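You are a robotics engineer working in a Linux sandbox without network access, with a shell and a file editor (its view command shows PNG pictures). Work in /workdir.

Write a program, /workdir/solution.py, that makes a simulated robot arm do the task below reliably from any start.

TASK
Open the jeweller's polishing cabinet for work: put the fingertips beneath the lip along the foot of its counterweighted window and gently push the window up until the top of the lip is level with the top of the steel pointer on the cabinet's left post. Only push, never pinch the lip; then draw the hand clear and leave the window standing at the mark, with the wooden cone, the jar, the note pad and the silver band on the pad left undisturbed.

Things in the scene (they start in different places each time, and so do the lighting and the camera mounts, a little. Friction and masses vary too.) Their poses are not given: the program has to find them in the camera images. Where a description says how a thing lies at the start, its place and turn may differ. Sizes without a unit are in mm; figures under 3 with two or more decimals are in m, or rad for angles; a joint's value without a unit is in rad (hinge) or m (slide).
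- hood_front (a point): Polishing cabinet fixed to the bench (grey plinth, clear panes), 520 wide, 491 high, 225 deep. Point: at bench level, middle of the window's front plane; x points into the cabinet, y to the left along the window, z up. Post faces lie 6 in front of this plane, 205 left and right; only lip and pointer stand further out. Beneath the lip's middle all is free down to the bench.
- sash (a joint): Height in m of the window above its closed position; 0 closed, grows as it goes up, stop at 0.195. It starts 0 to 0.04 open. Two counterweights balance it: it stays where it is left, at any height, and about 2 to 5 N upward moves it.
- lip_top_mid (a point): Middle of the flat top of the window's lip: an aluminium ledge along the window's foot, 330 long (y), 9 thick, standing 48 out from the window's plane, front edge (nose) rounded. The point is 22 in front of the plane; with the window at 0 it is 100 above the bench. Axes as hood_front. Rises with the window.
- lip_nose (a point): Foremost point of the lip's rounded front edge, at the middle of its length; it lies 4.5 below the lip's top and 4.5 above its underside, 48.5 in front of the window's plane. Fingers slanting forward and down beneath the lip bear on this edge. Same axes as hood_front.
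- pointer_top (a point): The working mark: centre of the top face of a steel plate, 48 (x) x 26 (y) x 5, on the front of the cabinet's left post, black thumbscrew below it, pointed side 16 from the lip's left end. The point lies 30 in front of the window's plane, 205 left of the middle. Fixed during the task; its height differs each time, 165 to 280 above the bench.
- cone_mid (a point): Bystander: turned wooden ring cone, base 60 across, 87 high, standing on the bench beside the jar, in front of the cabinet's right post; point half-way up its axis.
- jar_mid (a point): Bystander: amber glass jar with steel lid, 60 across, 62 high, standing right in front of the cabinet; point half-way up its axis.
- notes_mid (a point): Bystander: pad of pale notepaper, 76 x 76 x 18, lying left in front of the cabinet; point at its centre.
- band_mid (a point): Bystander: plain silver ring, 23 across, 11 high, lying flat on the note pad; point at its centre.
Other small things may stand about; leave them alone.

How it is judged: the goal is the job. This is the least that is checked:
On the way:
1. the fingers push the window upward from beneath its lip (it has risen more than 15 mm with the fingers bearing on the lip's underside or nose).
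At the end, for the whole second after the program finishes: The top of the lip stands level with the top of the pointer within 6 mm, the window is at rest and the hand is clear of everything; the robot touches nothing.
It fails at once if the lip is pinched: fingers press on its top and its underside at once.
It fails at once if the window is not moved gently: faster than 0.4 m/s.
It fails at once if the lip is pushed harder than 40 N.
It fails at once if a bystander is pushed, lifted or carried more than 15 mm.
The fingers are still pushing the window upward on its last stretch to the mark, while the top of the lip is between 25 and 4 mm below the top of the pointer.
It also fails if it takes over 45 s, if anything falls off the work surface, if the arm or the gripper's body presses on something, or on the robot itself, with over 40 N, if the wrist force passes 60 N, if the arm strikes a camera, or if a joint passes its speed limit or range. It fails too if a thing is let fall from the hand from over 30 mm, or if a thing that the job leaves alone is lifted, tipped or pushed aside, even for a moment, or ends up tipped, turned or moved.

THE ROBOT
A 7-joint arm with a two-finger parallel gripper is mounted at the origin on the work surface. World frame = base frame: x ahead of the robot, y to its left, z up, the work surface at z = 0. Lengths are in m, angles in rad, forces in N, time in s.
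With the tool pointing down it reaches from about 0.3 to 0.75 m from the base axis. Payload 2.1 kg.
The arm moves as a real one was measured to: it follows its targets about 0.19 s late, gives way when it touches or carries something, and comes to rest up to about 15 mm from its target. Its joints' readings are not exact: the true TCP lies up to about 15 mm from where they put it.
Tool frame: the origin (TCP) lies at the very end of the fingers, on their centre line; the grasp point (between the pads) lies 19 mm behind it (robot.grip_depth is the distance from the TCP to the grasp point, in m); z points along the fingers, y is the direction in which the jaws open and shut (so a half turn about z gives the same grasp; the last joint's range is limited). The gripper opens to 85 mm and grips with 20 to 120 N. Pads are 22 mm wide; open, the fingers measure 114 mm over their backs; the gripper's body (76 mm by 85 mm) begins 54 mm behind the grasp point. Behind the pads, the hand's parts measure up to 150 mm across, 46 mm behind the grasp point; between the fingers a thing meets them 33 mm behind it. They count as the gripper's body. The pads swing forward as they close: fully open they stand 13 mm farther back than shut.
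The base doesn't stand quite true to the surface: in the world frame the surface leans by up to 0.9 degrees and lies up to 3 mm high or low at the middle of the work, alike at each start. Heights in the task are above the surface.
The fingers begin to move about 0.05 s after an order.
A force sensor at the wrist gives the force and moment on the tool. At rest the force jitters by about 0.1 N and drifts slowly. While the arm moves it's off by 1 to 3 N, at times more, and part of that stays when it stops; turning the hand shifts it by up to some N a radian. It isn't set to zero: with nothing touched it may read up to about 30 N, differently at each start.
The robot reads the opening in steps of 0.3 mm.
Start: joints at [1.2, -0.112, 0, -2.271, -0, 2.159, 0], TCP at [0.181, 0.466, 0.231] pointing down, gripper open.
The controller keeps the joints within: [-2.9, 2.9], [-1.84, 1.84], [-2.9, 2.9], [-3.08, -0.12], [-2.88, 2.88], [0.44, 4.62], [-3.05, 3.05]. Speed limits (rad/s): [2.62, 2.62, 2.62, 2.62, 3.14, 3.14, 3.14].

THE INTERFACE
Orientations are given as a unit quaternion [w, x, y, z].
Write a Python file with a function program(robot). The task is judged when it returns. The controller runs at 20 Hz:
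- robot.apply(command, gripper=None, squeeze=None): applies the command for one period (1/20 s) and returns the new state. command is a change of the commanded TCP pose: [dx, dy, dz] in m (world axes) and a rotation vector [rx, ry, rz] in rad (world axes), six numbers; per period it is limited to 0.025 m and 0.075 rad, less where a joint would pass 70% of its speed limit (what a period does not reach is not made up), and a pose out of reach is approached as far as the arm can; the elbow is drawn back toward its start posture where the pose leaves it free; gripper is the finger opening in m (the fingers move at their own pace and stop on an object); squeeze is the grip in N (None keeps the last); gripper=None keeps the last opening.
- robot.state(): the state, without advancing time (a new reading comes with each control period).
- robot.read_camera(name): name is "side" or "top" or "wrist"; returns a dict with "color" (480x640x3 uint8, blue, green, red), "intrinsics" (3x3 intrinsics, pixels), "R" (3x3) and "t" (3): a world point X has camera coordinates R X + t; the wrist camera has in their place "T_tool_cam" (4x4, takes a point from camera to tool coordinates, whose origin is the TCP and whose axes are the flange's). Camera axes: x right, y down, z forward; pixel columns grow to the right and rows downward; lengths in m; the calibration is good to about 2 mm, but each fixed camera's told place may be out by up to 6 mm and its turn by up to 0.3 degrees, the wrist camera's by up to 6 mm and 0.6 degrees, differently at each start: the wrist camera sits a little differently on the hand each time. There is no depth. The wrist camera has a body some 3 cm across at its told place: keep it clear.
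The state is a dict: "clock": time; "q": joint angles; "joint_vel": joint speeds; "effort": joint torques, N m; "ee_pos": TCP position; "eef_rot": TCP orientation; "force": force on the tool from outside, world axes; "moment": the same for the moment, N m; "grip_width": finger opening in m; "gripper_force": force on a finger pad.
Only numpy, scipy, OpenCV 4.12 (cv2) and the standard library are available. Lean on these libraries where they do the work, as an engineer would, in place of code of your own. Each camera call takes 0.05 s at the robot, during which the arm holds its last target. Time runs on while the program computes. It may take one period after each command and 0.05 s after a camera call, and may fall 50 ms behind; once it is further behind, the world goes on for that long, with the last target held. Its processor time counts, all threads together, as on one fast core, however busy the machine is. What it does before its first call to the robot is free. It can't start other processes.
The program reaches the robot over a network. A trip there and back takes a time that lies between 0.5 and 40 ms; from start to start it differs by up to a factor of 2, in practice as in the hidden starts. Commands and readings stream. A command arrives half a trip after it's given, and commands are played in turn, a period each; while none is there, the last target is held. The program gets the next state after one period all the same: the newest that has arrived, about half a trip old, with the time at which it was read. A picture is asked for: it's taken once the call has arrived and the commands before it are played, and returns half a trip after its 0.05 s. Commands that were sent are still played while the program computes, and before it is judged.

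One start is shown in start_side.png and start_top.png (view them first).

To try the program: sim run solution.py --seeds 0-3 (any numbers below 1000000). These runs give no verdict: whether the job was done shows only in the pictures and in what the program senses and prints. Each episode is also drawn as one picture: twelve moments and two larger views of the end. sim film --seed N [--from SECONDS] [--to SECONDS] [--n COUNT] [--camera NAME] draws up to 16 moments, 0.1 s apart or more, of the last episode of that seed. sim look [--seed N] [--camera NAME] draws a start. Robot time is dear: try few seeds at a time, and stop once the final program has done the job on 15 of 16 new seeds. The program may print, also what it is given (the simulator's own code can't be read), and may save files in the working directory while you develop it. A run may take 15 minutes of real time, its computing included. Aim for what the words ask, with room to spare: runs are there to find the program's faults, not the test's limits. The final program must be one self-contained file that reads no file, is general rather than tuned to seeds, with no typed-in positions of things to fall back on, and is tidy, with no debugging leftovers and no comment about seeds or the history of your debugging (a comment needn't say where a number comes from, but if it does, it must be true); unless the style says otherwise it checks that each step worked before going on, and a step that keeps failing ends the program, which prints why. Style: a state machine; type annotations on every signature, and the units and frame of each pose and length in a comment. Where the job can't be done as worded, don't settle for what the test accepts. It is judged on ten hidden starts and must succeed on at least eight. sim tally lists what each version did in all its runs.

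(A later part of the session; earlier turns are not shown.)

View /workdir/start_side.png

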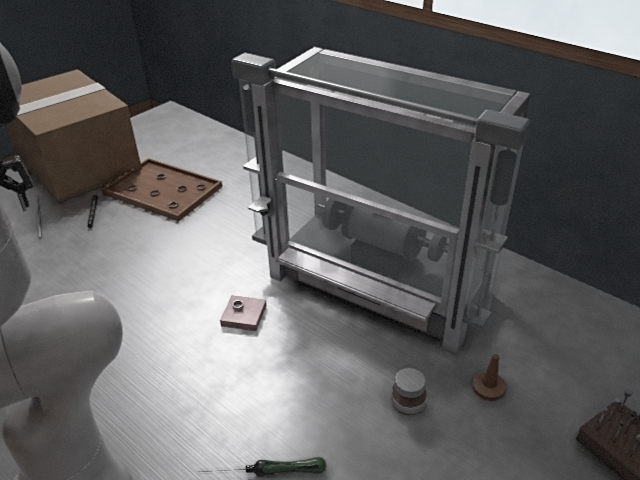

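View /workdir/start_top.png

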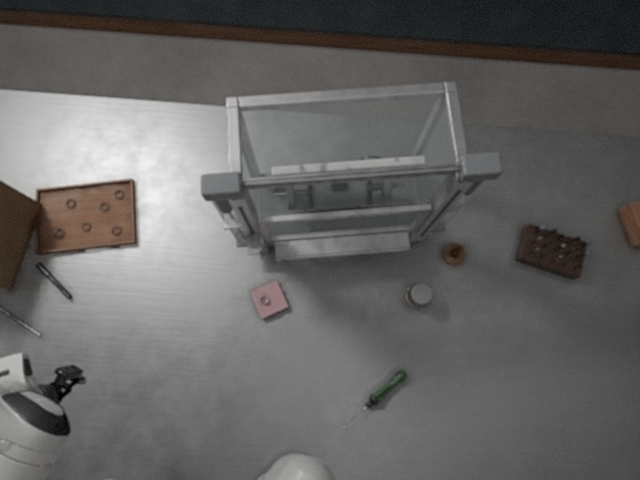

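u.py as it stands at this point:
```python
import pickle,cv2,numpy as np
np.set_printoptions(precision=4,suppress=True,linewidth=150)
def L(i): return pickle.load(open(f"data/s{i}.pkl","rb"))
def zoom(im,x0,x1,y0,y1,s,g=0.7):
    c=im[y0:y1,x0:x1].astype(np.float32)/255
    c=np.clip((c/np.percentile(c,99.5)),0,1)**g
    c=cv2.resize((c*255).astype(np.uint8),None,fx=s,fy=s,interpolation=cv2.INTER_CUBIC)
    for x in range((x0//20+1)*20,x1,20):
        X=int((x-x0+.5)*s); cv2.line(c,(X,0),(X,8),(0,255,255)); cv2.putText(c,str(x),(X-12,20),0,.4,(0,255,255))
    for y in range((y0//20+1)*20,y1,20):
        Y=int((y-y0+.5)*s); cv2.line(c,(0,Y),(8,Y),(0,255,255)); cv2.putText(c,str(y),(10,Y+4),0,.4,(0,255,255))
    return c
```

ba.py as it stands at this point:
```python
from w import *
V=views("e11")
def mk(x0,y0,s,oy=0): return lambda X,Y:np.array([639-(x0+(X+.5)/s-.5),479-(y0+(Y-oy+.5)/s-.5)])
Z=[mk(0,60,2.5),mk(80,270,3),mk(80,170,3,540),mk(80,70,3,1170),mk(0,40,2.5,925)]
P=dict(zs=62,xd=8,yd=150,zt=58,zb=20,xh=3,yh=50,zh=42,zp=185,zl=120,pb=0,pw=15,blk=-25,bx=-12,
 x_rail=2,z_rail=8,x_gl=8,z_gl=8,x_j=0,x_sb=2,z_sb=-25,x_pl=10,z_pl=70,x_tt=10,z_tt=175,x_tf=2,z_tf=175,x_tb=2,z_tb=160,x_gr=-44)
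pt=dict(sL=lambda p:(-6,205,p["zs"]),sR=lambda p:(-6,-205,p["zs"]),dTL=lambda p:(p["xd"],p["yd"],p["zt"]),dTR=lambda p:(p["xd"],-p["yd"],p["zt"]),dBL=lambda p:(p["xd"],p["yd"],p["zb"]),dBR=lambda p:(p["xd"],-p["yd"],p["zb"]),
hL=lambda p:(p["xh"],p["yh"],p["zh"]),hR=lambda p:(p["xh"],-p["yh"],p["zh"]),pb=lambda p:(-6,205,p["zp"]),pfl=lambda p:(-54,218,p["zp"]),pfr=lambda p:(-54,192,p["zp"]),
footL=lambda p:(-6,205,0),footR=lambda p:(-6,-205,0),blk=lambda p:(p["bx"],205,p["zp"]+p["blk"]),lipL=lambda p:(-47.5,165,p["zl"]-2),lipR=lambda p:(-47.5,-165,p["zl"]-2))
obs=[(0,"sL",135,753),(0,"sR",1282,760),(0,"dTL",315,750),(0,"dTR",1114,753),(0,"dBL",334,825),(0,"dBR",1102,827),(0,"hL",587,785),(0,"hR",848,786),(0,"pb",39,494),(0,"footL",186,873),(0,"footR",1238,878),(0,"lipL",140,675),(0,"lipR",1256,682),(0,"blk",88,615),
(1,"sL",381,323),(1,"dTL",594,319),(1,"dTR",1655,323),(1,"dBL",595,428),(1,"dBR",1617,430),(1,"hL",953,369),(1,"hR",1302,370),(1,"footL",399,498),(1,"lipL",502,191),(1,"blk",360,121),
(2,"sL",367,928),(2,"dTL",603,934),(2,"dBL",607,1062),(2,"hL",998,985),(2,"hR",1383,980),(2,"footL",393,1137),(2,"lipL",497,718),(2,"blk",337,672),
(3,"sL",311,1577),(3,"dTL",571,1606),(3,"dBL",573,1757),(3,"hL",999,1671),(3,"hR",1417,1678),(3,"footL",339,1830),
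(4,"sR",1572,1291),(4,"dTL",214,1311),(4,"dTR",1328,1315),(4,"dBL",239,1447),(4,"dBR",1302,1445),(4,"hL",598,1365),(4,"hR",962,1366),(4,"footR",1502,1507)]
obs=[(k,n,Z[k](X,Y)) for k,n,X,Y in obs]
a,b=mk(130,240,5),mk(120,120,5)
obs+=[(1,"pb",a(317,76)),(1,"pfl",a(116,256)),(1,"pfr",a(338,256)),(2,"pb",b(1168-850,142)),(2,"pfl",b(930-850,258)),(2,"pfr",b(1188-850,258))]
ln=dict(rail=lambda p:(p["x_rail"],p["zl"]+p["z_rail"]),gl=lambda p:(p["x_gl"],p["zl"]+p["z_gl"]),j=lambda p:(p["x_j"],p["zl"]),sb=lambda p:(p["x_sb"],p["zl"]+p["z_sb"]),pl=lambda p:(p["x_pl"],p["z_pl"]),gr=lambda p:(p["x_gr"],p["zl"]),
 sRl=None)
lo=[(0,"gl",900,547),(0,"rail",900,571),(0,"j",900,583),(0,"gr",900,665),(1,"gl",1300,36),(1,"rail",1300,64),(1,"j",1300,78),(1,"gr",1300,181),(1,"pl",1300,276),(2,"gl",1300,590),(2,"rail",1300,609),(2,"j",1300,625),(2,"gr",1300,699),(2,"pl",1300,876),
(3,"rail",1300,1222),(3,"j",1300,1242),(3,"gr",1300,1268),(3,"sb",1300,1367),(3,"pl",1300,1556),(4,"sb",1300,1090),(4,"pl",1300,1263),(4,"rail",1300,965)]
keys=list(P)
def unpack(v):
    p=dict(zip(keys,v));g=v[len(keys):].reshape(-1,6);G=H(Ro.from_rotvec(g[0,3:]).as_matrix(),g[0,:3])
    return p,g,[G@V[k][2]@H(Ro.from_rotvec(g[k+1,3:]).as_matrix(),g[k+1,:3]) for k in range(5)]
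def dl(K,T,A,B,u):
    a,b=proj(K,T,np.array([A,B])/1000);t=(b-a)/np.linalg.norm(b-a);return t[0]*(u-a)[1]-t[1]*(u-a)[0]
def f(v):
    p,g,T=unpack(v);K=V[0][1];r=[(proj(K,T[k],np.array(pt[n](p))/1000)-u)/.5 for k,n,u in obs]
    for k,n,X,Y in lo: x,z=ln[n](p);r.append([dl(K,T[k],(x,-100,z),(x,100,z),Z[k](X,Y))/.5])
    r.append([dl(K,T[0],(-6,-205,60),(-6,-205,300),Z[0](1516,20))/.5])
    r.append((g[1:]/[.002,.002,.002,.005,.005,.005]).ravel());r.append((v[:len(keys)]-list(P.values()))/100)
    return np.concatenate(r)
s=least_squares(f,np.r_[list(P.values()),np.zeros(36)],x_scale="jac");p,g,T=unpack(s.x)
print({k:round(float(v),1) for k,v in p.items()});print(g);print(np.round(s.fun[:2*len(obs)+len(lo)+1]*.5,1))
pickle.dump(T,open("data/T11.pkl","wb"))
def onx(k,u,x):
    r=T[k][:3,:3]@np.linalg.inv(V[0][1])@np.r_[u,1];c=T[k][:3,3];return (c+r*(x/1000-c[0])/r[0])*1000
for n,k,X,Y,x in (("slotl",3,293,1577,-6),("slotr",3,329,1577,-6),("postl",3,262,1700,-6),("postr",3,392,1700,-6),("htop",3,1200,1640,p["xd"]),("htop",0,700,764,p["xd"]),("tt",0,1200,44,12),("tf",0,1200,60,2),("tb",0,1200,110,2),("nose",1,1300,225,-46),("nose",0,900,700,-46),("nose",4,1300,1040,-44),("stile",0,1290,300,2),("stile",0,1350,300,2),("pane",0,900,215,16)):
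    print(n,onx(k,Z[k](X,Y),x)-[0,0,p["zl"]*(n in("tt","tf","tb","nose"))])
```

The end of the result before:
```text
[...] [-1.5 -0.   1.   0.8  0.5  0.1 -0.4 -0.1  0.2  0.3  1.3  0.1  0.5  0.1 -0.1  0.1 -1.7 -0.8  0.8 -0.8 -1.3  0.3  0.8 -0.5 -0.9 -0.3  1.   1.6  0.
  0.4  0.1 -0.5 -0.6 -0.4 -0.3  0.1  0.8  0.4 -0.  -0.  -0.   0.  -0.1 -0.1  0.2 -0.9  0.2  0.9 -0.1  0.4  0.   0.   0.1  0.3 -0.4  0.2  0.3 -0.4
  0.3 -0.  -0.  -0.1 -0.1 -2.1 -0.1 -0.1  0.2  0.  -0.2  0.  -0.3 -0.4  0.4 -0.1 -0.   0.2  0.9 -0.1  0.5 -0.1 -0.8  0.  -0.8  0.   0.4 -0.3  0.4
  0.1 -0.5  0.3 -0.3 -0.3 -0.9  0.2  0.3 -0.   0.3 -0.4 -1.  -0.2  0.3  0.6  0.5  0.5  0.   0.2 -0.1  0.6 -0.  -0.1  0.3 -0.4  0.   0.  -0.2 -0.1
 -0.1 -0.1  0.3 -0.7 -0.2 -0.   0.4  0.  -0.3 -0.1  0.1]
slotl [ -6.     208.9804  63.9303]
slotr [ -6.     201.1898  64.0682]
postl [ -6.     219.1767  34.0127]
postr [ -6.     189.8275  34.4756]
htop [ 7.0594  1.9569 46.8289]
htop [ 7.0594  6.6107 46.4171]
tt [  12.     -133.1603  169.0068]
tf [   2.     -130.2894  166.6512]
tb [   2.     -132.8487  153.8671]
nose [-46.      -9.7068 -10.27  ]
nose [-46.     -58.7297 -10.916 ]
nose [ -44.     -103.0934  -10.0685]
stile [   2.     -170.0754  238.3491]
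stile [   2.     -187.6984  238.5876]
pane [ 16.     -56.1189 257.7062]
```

```bash
cd /workdir; python3 - <<'E'
s=open("ba.py").read()
s=s.replace("x_gr=-44)","x_gr=-44,k1=0,df=0,ypl=218,ypr=192)").replace("-54,218,",'-54,p["ypl"],').replace("-54,192,",'-54,p["ypr"],')
s=s.replace('p,g,T=unpack(v);K=V[0][1];r=[(proj(K,T[k],np.array(pt[n](p))/1000)-u)/.5','p,g,T=unpack(v);K=V[0][1];global PP;PP=p;r=[(proj(K,T[k],np.array(pt[n](p))/1000)-U(u))/.5')
s=s.replace("a,b=proj(K,T,np.array([A,B])/1000);","u=U(u);a,b=proj(K,T,np.array([A,B])/1000);").replace("def dl(","def U(u):\n    K=V[0][1];x=(u-K[:2,2])/K[0,0];return K[:2,2]+K[0,0]*x*(1+PP['k1']/1000*(x@x)+PP['df']/1000)\ndef dl(").replace("np.r_[u,1]","np.r_[U(u),1]")
s=s.replace('p["zl"]-2','p["zl"]-1.5')
open("ba2.py","w").write(s)
E
python3 ba2.py
```

```text
{'zs': 64.2, 'xd': 7.0, 'yd': 149.9, 'zt': 53.1, 'zb': 13.4, 'xh': 2.4, 'yh': 49.4, 'zh': 40.0, 'zp': 173.3, 'zl': 138.9, 'pb': 0.0, 'pw': 15.0, 'blk': -45.1, 'bx': -5.9, 'x_rail': 0.3, 'z_rail': 2.9, 'x_gl': 16.0, 'z_gl': 1.7, 'x_j': -2.2, 'x_sb': -8.1, 'z_sb': -24.3, 'x_pl': 10.1, 'z_pl': 66.9, 'x_tt': 10.0, 'z_tt': 175.0, 'x_tf': 2.0, 'z_tf': 175.0, 'x_tb': 2.0, 'z_tb': 160.0, 'x_gr': -43.3, 'k1': -8.4, 'df': -24.1, 'ypl': 218.2, 'ypr': 191.9}
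[[-0.0191 -0.0075 -0.0057 -0.0078  0.0184 -0.0173]
 [ 0.0002  0.0004 -0.0015  0.0038  0.0064 -0.0016]
 [ 0.0013 -0.0027 -0.0025  0.0006 -0.0007  0.0034]
 [ 0.0002  0.0003  0.0001  0.0057 -0.0009 -0.0014]
 [-0.0011 -0.0004  0.001  -0.0018 -0.0024  0.0006]
 [-0.0006  0.0023  0.0028 -0.0036 -0.0025  0.002 ]]
[-1.3 -0.2  0.8  0.7  0.4  0.1 -0.3 -0.1  0.1  0.2  1.2  0.1  0.4 -0.   0.1  0.  -1.1 -0.4  0.9 -0.9 -1.7  0.2  0.2 -0.4 -0.2  0.   1.   1.6  0.1
  0.2  0.2 -0.5 -0.8 -0.4 -0.2  0.2  0.4  0.3  0.2 -0.   0.3 -0.  -0.1 -0.1  0.3 -0.6  0.3  0.9 -0.   0.4  0.1  0.   0.1  0.3 -0.3  0.2  0.1 -0.5
  0.3 -0.   0.3  0.  -0.1 -2.1 -0.2 -0.1  0.2  0.  -0.2  0.  -0.2 -0.3  0.2  0.1  0.1  0.2  0.5 -0.   0.5 -0.1 -0.5  0.1 -0.8  0.   0.6 -0.3  0.2
  0.1 -0.3  0.3 -0.4 -0.3 -0.5  0.4  0.  -0.2 -0.1 -0.5 -0.6  0.3 -0.   0.3  0.1  0.3  0.   0.2  0.1  0.5 -0.1 -0.1  0.4 -0.6  0.   0.  -0.3 -0.2
 -0.1 -0.1  0.2 -0.9  0.4 -0.   0.3  0.  -0.2 -0.  -0.1]
slotl [ -6.     209.0063  64.2078]
slotr [ -6.     201.2021  64.345 ]
postl [ -6.     219.1879  34.1419]
postr [ -6.     189.7979  34.5886]
htop [ 6.9652  1.6621 46.8814]
htop [ 6.9652  6.6195 46.4077]
tt [  12.     -133.3556  169.7024]
tf [   2.     -130.5723  167.5356]
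tb [   2.     -133.1321  154.6972]
nose [-46.     -10.9657 -10.3363]
nose [-46.     -59.0848 -10.9225]
nose [ -44.     -103.5152   -9.4571]
stile [   2.     -170.235   239.4507]
stile [   2.     -187.761   239.6512]
pane [ 16.     -56.4022 258.9273]
```

```bash
cd /workdir; cat > solution.py <<'E'
"""Push the polishing cabinet's window up until its lip is level with the pointer.

The fixed cameras find the cabinet; the wrist camera then measures lip and pointer.
The shut fingers slant forward and down beneath the lip and push it up in two stages:
first to a little below the mark, then, after a close look, by the measured rest.

Units are m, rad, N and s. Poses are 4x4 matrices named a_T_b (frame b seen in frame a).
  base: the robot's base frame; for the hand, as the joint readings give it.
  hood: origin at bench level in the middle of the window's plane; x into the cabinet,
        y to the left, z up.
  tool: origin at the fingertips; z along the fingers, y along the jaws' travel.
"""
from __future__ import annotations

from dataclasses import dataclass
from enum import Enum, auto
from typing import Any, Callable

import cv2
import numpy as np
from scipy.ndimage import gaussian_filter1d
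from scipy.optimize import least_squares
from scipy.spatial.transform import Rotation

Array = np.ndarray

# ---- The cabinet's shape (m, hood frame) ----
POST_X = -0.006                  # front faces of the posts
POST_Y = 0.205                   # middle of each post and of the dark slot that runs up it
SLOT_HALF = 0.004                # half the slot's width
SLOT_Z = (0.064, 0.413)          # the slot's ends
ROOF_Z, ROOF_BACK_X, ROOF_HALF = 0.453, 0.198, 0.217   # outline of the top frame
DRAWER_X, DRAWER_HALF, DRAWER_Z = 0.007, 0.150, (0.0133, 0.053)   # pale drawer front
HANDLE_X, HANDLE_HALF, HANDLE_Z = 0.003, 0.0495, (0.0395, 0.0467)  # its dark handle
LIP_HALF = 0.165                 # half the lip's length
NOSE_X, NOSE_R = -0.044, 0.0045  # axis and radius of the lip's rounded nose
LIP_START_Z = (0.100, 0.140)     # span of the lip's top at the start
POINTER_Z = (0.165, 0.280)       # span of the pointer's top
# Long edges of the window: (x, height above the lip's top, weight in the match).
SASH_EDGES = ((-0.0420, 0.0, 0.5), (0.0, 0.0, 0.5), (0.0, 0.0045, 0.5), (0.015, 0.0035, 1.0),
              (0.012, 0.1705, 0.5), (0.002, 0.168, 0.5), (0.002, 0.1555, 0.5))

# Outline of the shut hand, with a margin, where it hides the wrist camera's view (m, tool frame).
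HAND_OUTLINE = np.array([(-0.015, y, z) for y, z in (
    (0.025, 0.008), (0.028, -0.030), (0.085, -0.075), (0.085, -0.110),
    (-0.085, -0.110), (-0.085, -0.075), (-0.028, -0.030), (-0.025, 0.008))])


class StepFailed(Exception):
    """A step's check did not pass; the message says why."""


# ---------------------------------------------------------------- geometry

def pose(rotation: Rotation, position: Any) -> Array:
    """4x4 pose from a rotation and a position (m)."""
    matrix = np.eye(4)
    matrix[:3, :3], matrix[:3, 3] = rotation.as_matrix(), position
    return matrix


def transform(a_T_b: Array, points: Array) -> Array:
    """Points (..., 3; m) of frame b, in frame a."""
    return points @ a_T_b[:3, :3].T + a_T_b[:3, 3]


def points(x: Any, y: Any, z: Any) -> Array:
    """Coordinates (m) broadcast against each other into an (..., 3) array."""
    return np.stack(np.broadcast_arrays(x, y, z), axis=-1).astype(float)


def flat_pose(x: float, y: float, yaw: float) -> Array:
    """Pose on the bench at x, y (m), turned by yaw (rad) about the vertical."""
    return pose(Rotation.from_euler("z", yaw), (x, y, 0.0))


# ---------------------------------------------------------------- pictures

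@dataclass
class View:
    """A picture and where it was taken from."""
    shade: Array        # log brightness, NaN where the hand is in the way
    intrinsics: Array   # pixels
    cam_T_base: Array   # m

    @staticmethod
    def log_shade(color: Array) -> Array:
        """Log brightness, in which contrast does not depend on the exposure."""
        grey = cv2.cvtColor(color.astype(np.float32), cv2.COLOR_BGR2GRAY)
        return np.log(cv2.GaussianBlur(grey, (0, 0), 0.7) + 8.0)

    @classmethod
    def fixed(cls, shot: dict) -> View:
        """View of a fixed camera."""
        cam_T_base = pose(Rotation.from_matrix(shot["R"]), shot["t"])
        return cls(cls.log_shade(shot["color"]), shot["intrinsics"], cam_T_base)

    @classmethod
    def wrist(cls, shots: list[dict], base_T_tool: Array) -> View:
        """View of the wrist camera: the mean of some shots taken at rest."""
        cam_T_tool = np.linalg.inv(shots[0]["T_tool_cam"])
        view = cls(cls.log_shade(np.mean([shot["color"] for shot in shots], axis=0)),
                   shots[0]["intrinsics"], cam_T_tool @ np.linalg.inv(base_T_tool))
        outline = view.project(base_T_tool, HAND_OUTLINE)
        cv2.fillPoly(view.shade, [np.round(outline).astype(np.int32)], float("nan"))
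        return view

    def project(self, base_T_frame: Array, where: Array) -> Array:
        """Pixels (..., 2) of points (..., 3; m) given in a frame."""
        rays = transform(self.cam_T_base @ base_T_frame, where) @ self.intrinsics.T
        return rays[..., :2] / rays[..., 2:]

    def read(self, pixels: Array) -> Array:
        """Log brightness at pixels (..., n, 2); NaN outside the picture."""
        grid = pixels.reshape(-1, *pixels.shape[-2:]).astype(np.float32)
        values = cv2.remap(self.shade, grid, None, cv2.INTER_LINEAR,
                           borderMode=cv2.BORDER_CONSTANT, borderValue=float("nan"))
        return values.reshape(pixels.shape[:-1])

    def sample(self, base_T_frame: Array, where: Array) -> Array:
        """Log brightness at points (..., n, 3; m) given in a frame."""
        return self.read(self.project(base_T_frame, where))


def peak(values: Array) -> float:
    """Fractional index of the maximum."""
    i = int(np.clip(np.argmax(values), 1, len(values) - 2))
    before, at, after = values[i - 1:i + 2]
    bend = before - 2.0 * at + after
    return i + (float(np.clip(0.5 * (before - after) / bend, -1, 1)) if bend < 0 else 0.0)


# ---------------------------------------------------------------- finding the cabinet

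def upright_line_map(view: View, xs: Array, ys: Array) -> Array:
    """How much each bench place (xs by ys; m, base frame) looks like a slot's foot, 0 to 1."""
    dark = cv2.morphologyEx(view.shade, cv2.MORPH_BLACKHAT, np.ones((1, 7), np.uint8))
    lines = View(np.minimum(dark / 0.2, 1.0), view.intrinsics, view.cam_T_base)
    heights = np.linspace(SLOT_Z[0] + 0.01, SLOT_Z[1] - 0.01, 20)
    layers = [lines.sample(np.eye(4), points(xs[:, None], ys, z)) for z in heights]
    # Spread each line by the error of the camera's calibration.
    return cv2.dilate(np.nan_to_num(layers).mean(axis=0), np.ones((5, 5), np.uint8))


def roof_match(view: View, base_T_hood: Array) -> float:
    """How well the back edge of the cabinet's roof shows where a pose puts it, 0 to 1."""
    across = ROOF_BACK_X + np.arange(-0.012, 0.0121, 0.002)   # m, hood frame
    strip = view.sample(base_T_hood, points(across[:, None], np.linspace(-0.2, 0.2, 30), ROOF_Z))
    steps = np.minimum(np.abs(np.nan_to_num(strip[2:] - strip[:-2])) / 0.2, 1.0)
    return float(steps.mean(axis=1).max())


def find_cabinet(side: View, top: View) -> Array:
    """base_T_hood, good to about 2 cm, from the two slots and the roof in the fixed views."""
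    cell = 0.002
    xs, ys = np.arange(0.40, 0.90, cell), np.arange(-0.55, 0.55, cell)   # m, base: the arm's reach
    slots = cv2.GaussianBlur(upright_line_map(side, xs, ys) * upright_line_map(top, xs, ys), (0, 0), 1.5)
    candidates = []
    for yaw in np.radians(np.arange(-30.0, 30.1, 0.5)):
        row, column = np.array([-np.sin(yaw), np.cos(yaw)]) * POST_Y / cell
        left, right = (cv2.warpAffine(slots, np.array([[1, 0, s * column], [0, 1, s * row]]),
                                      slots.shape[::-1]) for s in (-1, 1))
        _, best, _, (j, i) = cv2.minMaxLoc(left * right)
        base_T_hood = flat_pose(xs[i], ys[j], yaw) @ flat_pose(-POST_X, 0.0, 0.0)
        match = best ** 0.25
        candidates.append((match + 0.3 * roof_match(top, base_T_hood), match, base_T_hood))
    _, match, base_T_hood = max(candidates, key=lambda candidate: candidate[0])
    if match < 0.55:
        raise StepFailed(f"the fixed cameras do not show the cabinet's posts (match {match:.2f})")
    return base_T_hood


def fixed_edges() -> tuple[Array, Array]:
    """Points on the cabinet's fixed edges (m, hood frame) and unit vectors to their bright side."""
    left, up = np.array([0.0, 1.0, 0.0]), np.array([0.0, 0.0, 1.0])
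    edges = [(points(DRAWER_X, np.linspace(-0.14, 0.14, 24), DRAWER_Z[0]), up),
             (points(DRAWER_X, np.linspace(-0.14, 0.14, 24), DRAWER_Z[1]), -up),
             (points(HANDLE_X, np.linspace(-0.045, 0.045, 12), HANDLE_Z[0]), -up),
             (points(DRAWER_X, np.linspace(-0.045, 0.045, 12), HANDLE_Z[1]), up)]
    for side in (-1, 1):
        heights = np.linspace(SLOT_Z[0] + 0.005, SLOT_Z[1] - 0.005, 50)
        edges += [(points(POST_X, side * POST_Y + s * SLOT_HALF, heights), s * left) for s in (-1, 1)]
        edges += [(points(POST_X, side * POST_Y + np.linspace(-0.002, 0.002, 5), SLOT_Z[0]), -up),
                  (points(DRAWER_X, side * DRAWER_HALF, np.linspace(0.018, 0.048, 10)), -side * left),
                  (points(HANDLE_X, side * HANDLE_HALF, np.linspace(0.042, 0.045, 3)), side * left)]
    return (np.concatenate([where for where, _ in edges]),
            np.concatenate([np.tile(bright, (len(where), 1)) for where, bright in edges]))


EDGE_POINTS, EDGE_BRIGHT = fixed_edges()


def align_front(view: View, base_T_hood: Array) -> Array:
    """base_T_hood moved by up to 4 cm, so that the fixed edges fall on those in a wrist view."""
    cell, reach = 0.002, 20   # m; cells
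    ys, zs = np.arange(-0.26, 0.26, cell), np.arange(-0.04, 0.46, cell)   # m, hood frame
    best = (-np.inf, base_T_hood)
    for depth in np.arange(-0.030, 0.031, 0.005):
        for yaw in np.radians(np.arange(-4.0, 4.1, 2.0)):
            trial = base_T_hood @ flat_pose(depth, 0.0, yaw)
            front = view.sample(trial, points(POST_X, ys, zs[:, None]))
            # Where the edges appear on the posts' plane, seen from the camera.
            eye = np.linalg.inv(view.cam_T_base @ trial)[:3, 3]
            rays = EDGE_POINTS - eye
            seen = eye + rays * (POST_X - eye[0]) / rays[:, :1]
            cells = np.round((seen[:, [2, 1]] - (zs[0], ys[0])) / cell).astype(int) - reach
            score = np.zeros((2 * reach + 1, 2 * reach + 1), np.float32)
            for axis, slope in zip((2, 1), np.gradient(cv2.GaussianBlur(front, (3, 3), 0))):
                slope = np.pad(np.clip(np.nan_to_num(slope) / 0.1, -1, 1), reach)
                for (i, j), sign in zip(cells + reach, EDGE_BRIGHT[:, axis]):
                    if sign:
                        score += sign * slope[i:i + 2 * reach + 1, j:j + 2 * reach + 1]
            _, match, _, (j, i) = cv2.minMaxLoc(score)
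            if match > best[0]:
                best = (match, trial @ pose(Rotation.identity(), (0, (j - reach) * cell, (i - reach) * cell)))
    return best[1]


def fit_cabinet(view: View, base_T_hood: Array, slack: float) -> Array:
    """base_T_hood fitted to the fixed edges in a wrist view; the guess is good to slack (m)."""
    base_T_cam = np.linalg.inv(view.cam_T_base)
    spread = np.array([slack] * 3 + [2.0 * slack] * 3)   # m and rad, about the camera

    def moved(change: Array) -> Array:
        return base_T_cam @ pose(Rotation.from_rotvec(change[3:]), change[:3]) @ view.cam_T_base @ base_T_hood

    change = np.zeros(6)
    for reach in (8.0, 4.0, 2.5):   # pixels searched on each side of an edge
        guess = moved(change)
        pixels = view.project(guess, EDGE_POINTS)
        along = view.project(guess, EDGE_POINTS + 0.001 * np.cross(EDGE_BRIGHT, (1, 0, 0))) - pixels
        along /= np.linalg.norm(along, axis=1, keepdims=True)
        normal = along[:, ::-1] * (1, -1)
        bright = view.project(guess, EDGE_POINTS + 0.001 * EDGE_BRIGHT) - pixels
        normal *= np.sign(np.sum(normal * bright, axis=1, keepdims=True))
        offsets = np.arange(-reach - 1, reach + 1.1, 0.5)
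        lines = pixels[:, None] + offsets[:, None] * normal[:, None]
        profiles = np.exp(np.mean([view.read(lines + s * along[:, None]) for s in (-1, 0, 1)], axis=0))
        rises = profiles[:, 4:] - profiles[:, :-4]
        in_view = np.isfinite(rises).all(axis=1)
        found = in_view & (rises.max(axis=1) > 0.06 * profiles.mean(axis=1))
        if found.sum() < 30:
            raise StepFailed("the wrist camera shows too little of the cabinet")
        shifts = np.array([0.5 * peak(rise) - reach for rise in rises[found]])
        targets = pixels[found] + shifts[:, None] * normal[found]

        def misses(trial: Array) -> Array:
            across = np.sum((view.project(moved(trial), EDGE_POINTS[found]) - targets) * normal[found], axis=1)
            return np.concatenate([across, trial / spread])

        fit = least_squares(misses, change, loss="soft_l1", f_scale=reach / 8, x_scale=spread, max_nfev=15)
        change = fit.x
    share = np.sum(np.abs(fit.fun[:-6]) < 1.0) / in_view.sum()
    if share < 0.5:
        raise StepFailed(f"only {share:.0%} of the cabinet's edges fit the wrist view")
    return moved(change)


# ---------------------------------------------------------------- measuring pointer and lip

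def find_pointer(view: View, base_T_hood: Array, span: tuple[float, float]) -> float:
    """Height of the pointer's top (m, hood frame) within span: the left slot ends on it."""
    cell, above, below = 0.00025, 56, 36   # m; cells of slot and of plate that are compared
    zs = np.arange(span[0] - below * cell, span[1] + above * cell, cell)

    def strip(offsets: tuple[float, ...]) -> Array:
        return view.sample(base_T_hood, points(POST_X, POST_Y + np.array(offsets), zs[:, None])).mean(axis=1)

    slot = strip((-0.002, -0.001, 0.0, 0.001, 0.002))
    beside = np.minimum(strip((0.0065, 0.0075, 0.0085)), strip((-0.0065, -0.0075, -0.0085)))
    dark = np.clip((beside - slot) / 0.25, 0.0, 1.0)
    step = np.concatenate([np.full(below, -1.0 / below), np.full(above, 1.0 / above)])
    match = np.nan_to_num(np.correlate(dark, step))
    if match.max() < 0.4:
        raise StepFailed(f"the pointer does not show on the left post (match {match.max():.2f})")
    near = slice(np.argmax(match) + below - 12, np.argmax(match) + below + 13)
    contrast = np.exp(beside) - np.exp(slot)
    rise = gaussian_filter1d(np.nan_to_num(contrast), 2.0, order=1)
    return float(zs[near][0] + cell * peak(rise[near]))


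def lip_match(view: View, base_T_hood: Array, zs: Array) -> Array:
    """How well the window's long edges show with the lip's top at each height (m, hood frame)."""
    eye = np.linalg.inv(view.cam_T_base @ base_T_hood)[:3, 3]
    dip = np.arctan2(eye[2] - zs.mean(), NOSE_X - eye[0])
    nose_outline = (NOSE_X - NOSE_R * np.sin(dip), -NOSE_R - NOSE_R * np.cos(dip), 2.0)
    ys = np.linspace(-LIP_HALF + 0.01, LIP_HALF - 0.01, 192)
    total, weights = np.zeros(len(zs)), np.zeros(len(zs))
    for x, height, weight in (nose_outline, *SASH_EDGES):
        rows = view.sample(base_T_hood, points(x, ys, zs[:, None] + height))
        blocks = rows.reshape(len(zs), -1, 12).mean(axis=2)
        slope = np.abs(gaussian_filter1d(blocks, 1.0, axis=0, order=1)) / (zs[1] - zs[0])
        total += weight * np.nansum(slope / (slope + 40.0), axis=1)
        weights += weight * np.isfinite(slope).sum(axis=1)
    return total / np.maximum(weights, 1.0)


def find_lip(view: View, base_T_hood: Array, span: tuple[float, float]) -> float:
    """Height of the lip's top (m, hood frame) within span."""
    cell = 0.00025
    zs = np.arange(*span, cell)
    match = lip_match(view, base_T_hood, zs)
    if match.max() < 0.3:
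        raise StepFailed(f"the lip does not show (match {match.max():.2f})")
    return float(zs[0] + cell * peak(match))
E
cat > tp.py <<'E'
from u import *
import time, solution as S
from scipy.spatial.transform import Rotation as Ro
def tool(s): return S.pose(Ro.from_quat(s["eef_rot"],scalar_first=True),s["ee_pos"])
def fmt(T): return np.r_[T[:3,3]*1000,np.degrees(Ro.from_matrix(T[:3,:3]).as_rotvec())].round(1)
def draw(v,T,lip=None,zp=None,s=2):
    g=np.nan_to_num(np.exp(v.shade)-8);g=(np.clip(g/np.percentile(g,90),0,1)**.7*255).astype(np.uint8)
    im=cv2.cvtColor(cv2.resize(g,None,fx=s,fy=s),cv2.COLOR_GRAY2BGR)
    def pts(P,c):
        for p in v.project(T,P): cv2.circle(im,tuple(np.round((p+.5)*s-.5).astype(int)),1,c,-1)
    pts(S.EDGE_POINTS,(0,255,0))
    if lip:
        for x,h,w in S.SASH_EDGES: pts(S.points(x,np.linspace(-.165,.165,12),lip+h),(0,0,255))
    if zp: pts(S.points(np.array([-.006,-.054])[:,None],[.192,.205,.218],zp).reshape(-1,3),(255,0,255))
    return np.ascontiguousarray(im[::-1,::-1])
if __name__=="__main__":
  for i in range(16):
    d=L(i);t=time.process_time();T=S.find_cabinet(S.View.fixed(d["side"]),S.View.fixed(d["top"]));print(i,fmt(T),round(time.process_time()-t,2))
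  ims=[]
  for i in(11,12):
    d=pickle.load(open(f"data/e{i}.pkl","rb"));T=S.find_cabinet(S.View.fixed(d["side"]),S.View.fixed(d["top"]))
    for k,c in enumerate(d["views"]):
        v=S.View.wrist([c],tool(c["state"]));t=time.process_time()
        if k==0: T=S.align_front(v,T);print("al",fmt(T),time.process_time()-t)
        T=S.fit_cabinet(v,T,.01 if k==0 else .004);t1=time.process_time()-t
        try: zp=S.find_pointer(v,T,(.155,.29))
        except S.StepFailed as e: zp=None
        zs=np.arange(.09,.15,.00025);m=S.lip_match(v,T,zs);l=zs[m.argmax()]
        print(i,k,fmt(T),zp,round(l,4),m.max().round(2),m[abs(zs-l)>.002].max().round(2),round(t1,2))
        if k<2: ims.append(draw(v,T,l,zp,1.5))
  cv2.imwrite("pics/a.png",np.vstack([np.hstack(ims[:2]),np.hstack(ims[2:])]))
E
OMP_NUM_THREADS=1 OPENBLAS_NUM_THREADS=1 python3 tp.py
```

View /workdir/pics/a.png

```text
0 [679.9  -1.2   0.    0.    0.  -11.5] 0.4
1 [647.9  51.1   0.    0.    0.   10.5] 0.36
2 [683.9 -87.    0.    0.    0.  -10. ] 0.36
3 [ 678.  -113.9    0.     0.     0.     1. ] 0.36
4 [657.9  20.9   0.    0.    0.  -10.5] 0.34
5 [678.   21.4   0.    0.    0.   -5.5] 0.35
6 [682.  -56.3   0.    0.    0.   -3. ] 0.35
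7 [672.   47.3   0.    0.    0.   -7. ] 0.35
8 [650.  104.7   0.    0.    0.    6.5] 0.34
9 [698.    8.6   0.    0.    0.    5.5] 0.35
10 [651.9 -90.9   0.    0.    0.   -9. ] 0.34
11 [641.9 -31.1   0.    0.    0.  -11. ] 0.34
12 [615.9  47.2   0.    0.    0.   -8. ] 0.35
13 [662.   77.4   0.    0.    0.   -5.5] 0.34
14 [649.9  10.9   0.    0.    0.    8.5] 0.33
15 [691.9  32.9   0.    0.    0.  -11. ] 0.35
al [647.9 -26.2  16.    0.    0.  -11. ] 0.23052854099999998
11 0 [653.4 -27.9  12.3   0.4  -0.9  -9.8] 0.17159830224514008 0.1363 0.75 0.59 0.25
11 1 [655.4 -27.3  12.5   0.2  -0.5  -9.5] 0.1717200626190752 0.137 0.72 0.57 0.01
11 2 [654.4 -25.3  11.2   0.2  -0.4  -9.6] None 0.096 0.7 0.67 0.01
11 3 [653.4 -23.4  10.    0.3  -0.2  -9.7] None 0.137 0.73 0.71 0.01
11 4 [650.5 -22.8   7.4   0.3  -0.2  -9.5] None 0.147 0.91 0.85 0.01
al [615.4  43.2  16.    0.    0.   -8. ] 0.23314308100000058
12 0 [619.8  40.3  12.5  -0.1  -0.9  -6.9] None 0.1348 0.68 0.52 0.25
12 1 [620.2  41.7  13.1  -0.1  -0.6  -6.8] None 0.1348 0.6 0.53 0.01
12 2 [618.7  43.7  11.5  -0.1  -0.4  -6.7] None 0.0995 0.67 0.65 0.01
12 3 [618.3  46.4  10.6  -0.1  -0.3  -6.8] None 0.1408 0.74 0.69 0.01
12 4 [616.7  47.2   7.3  -0.    0.   -6.7] None 0.1413 0.87 0.84 0.01
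```

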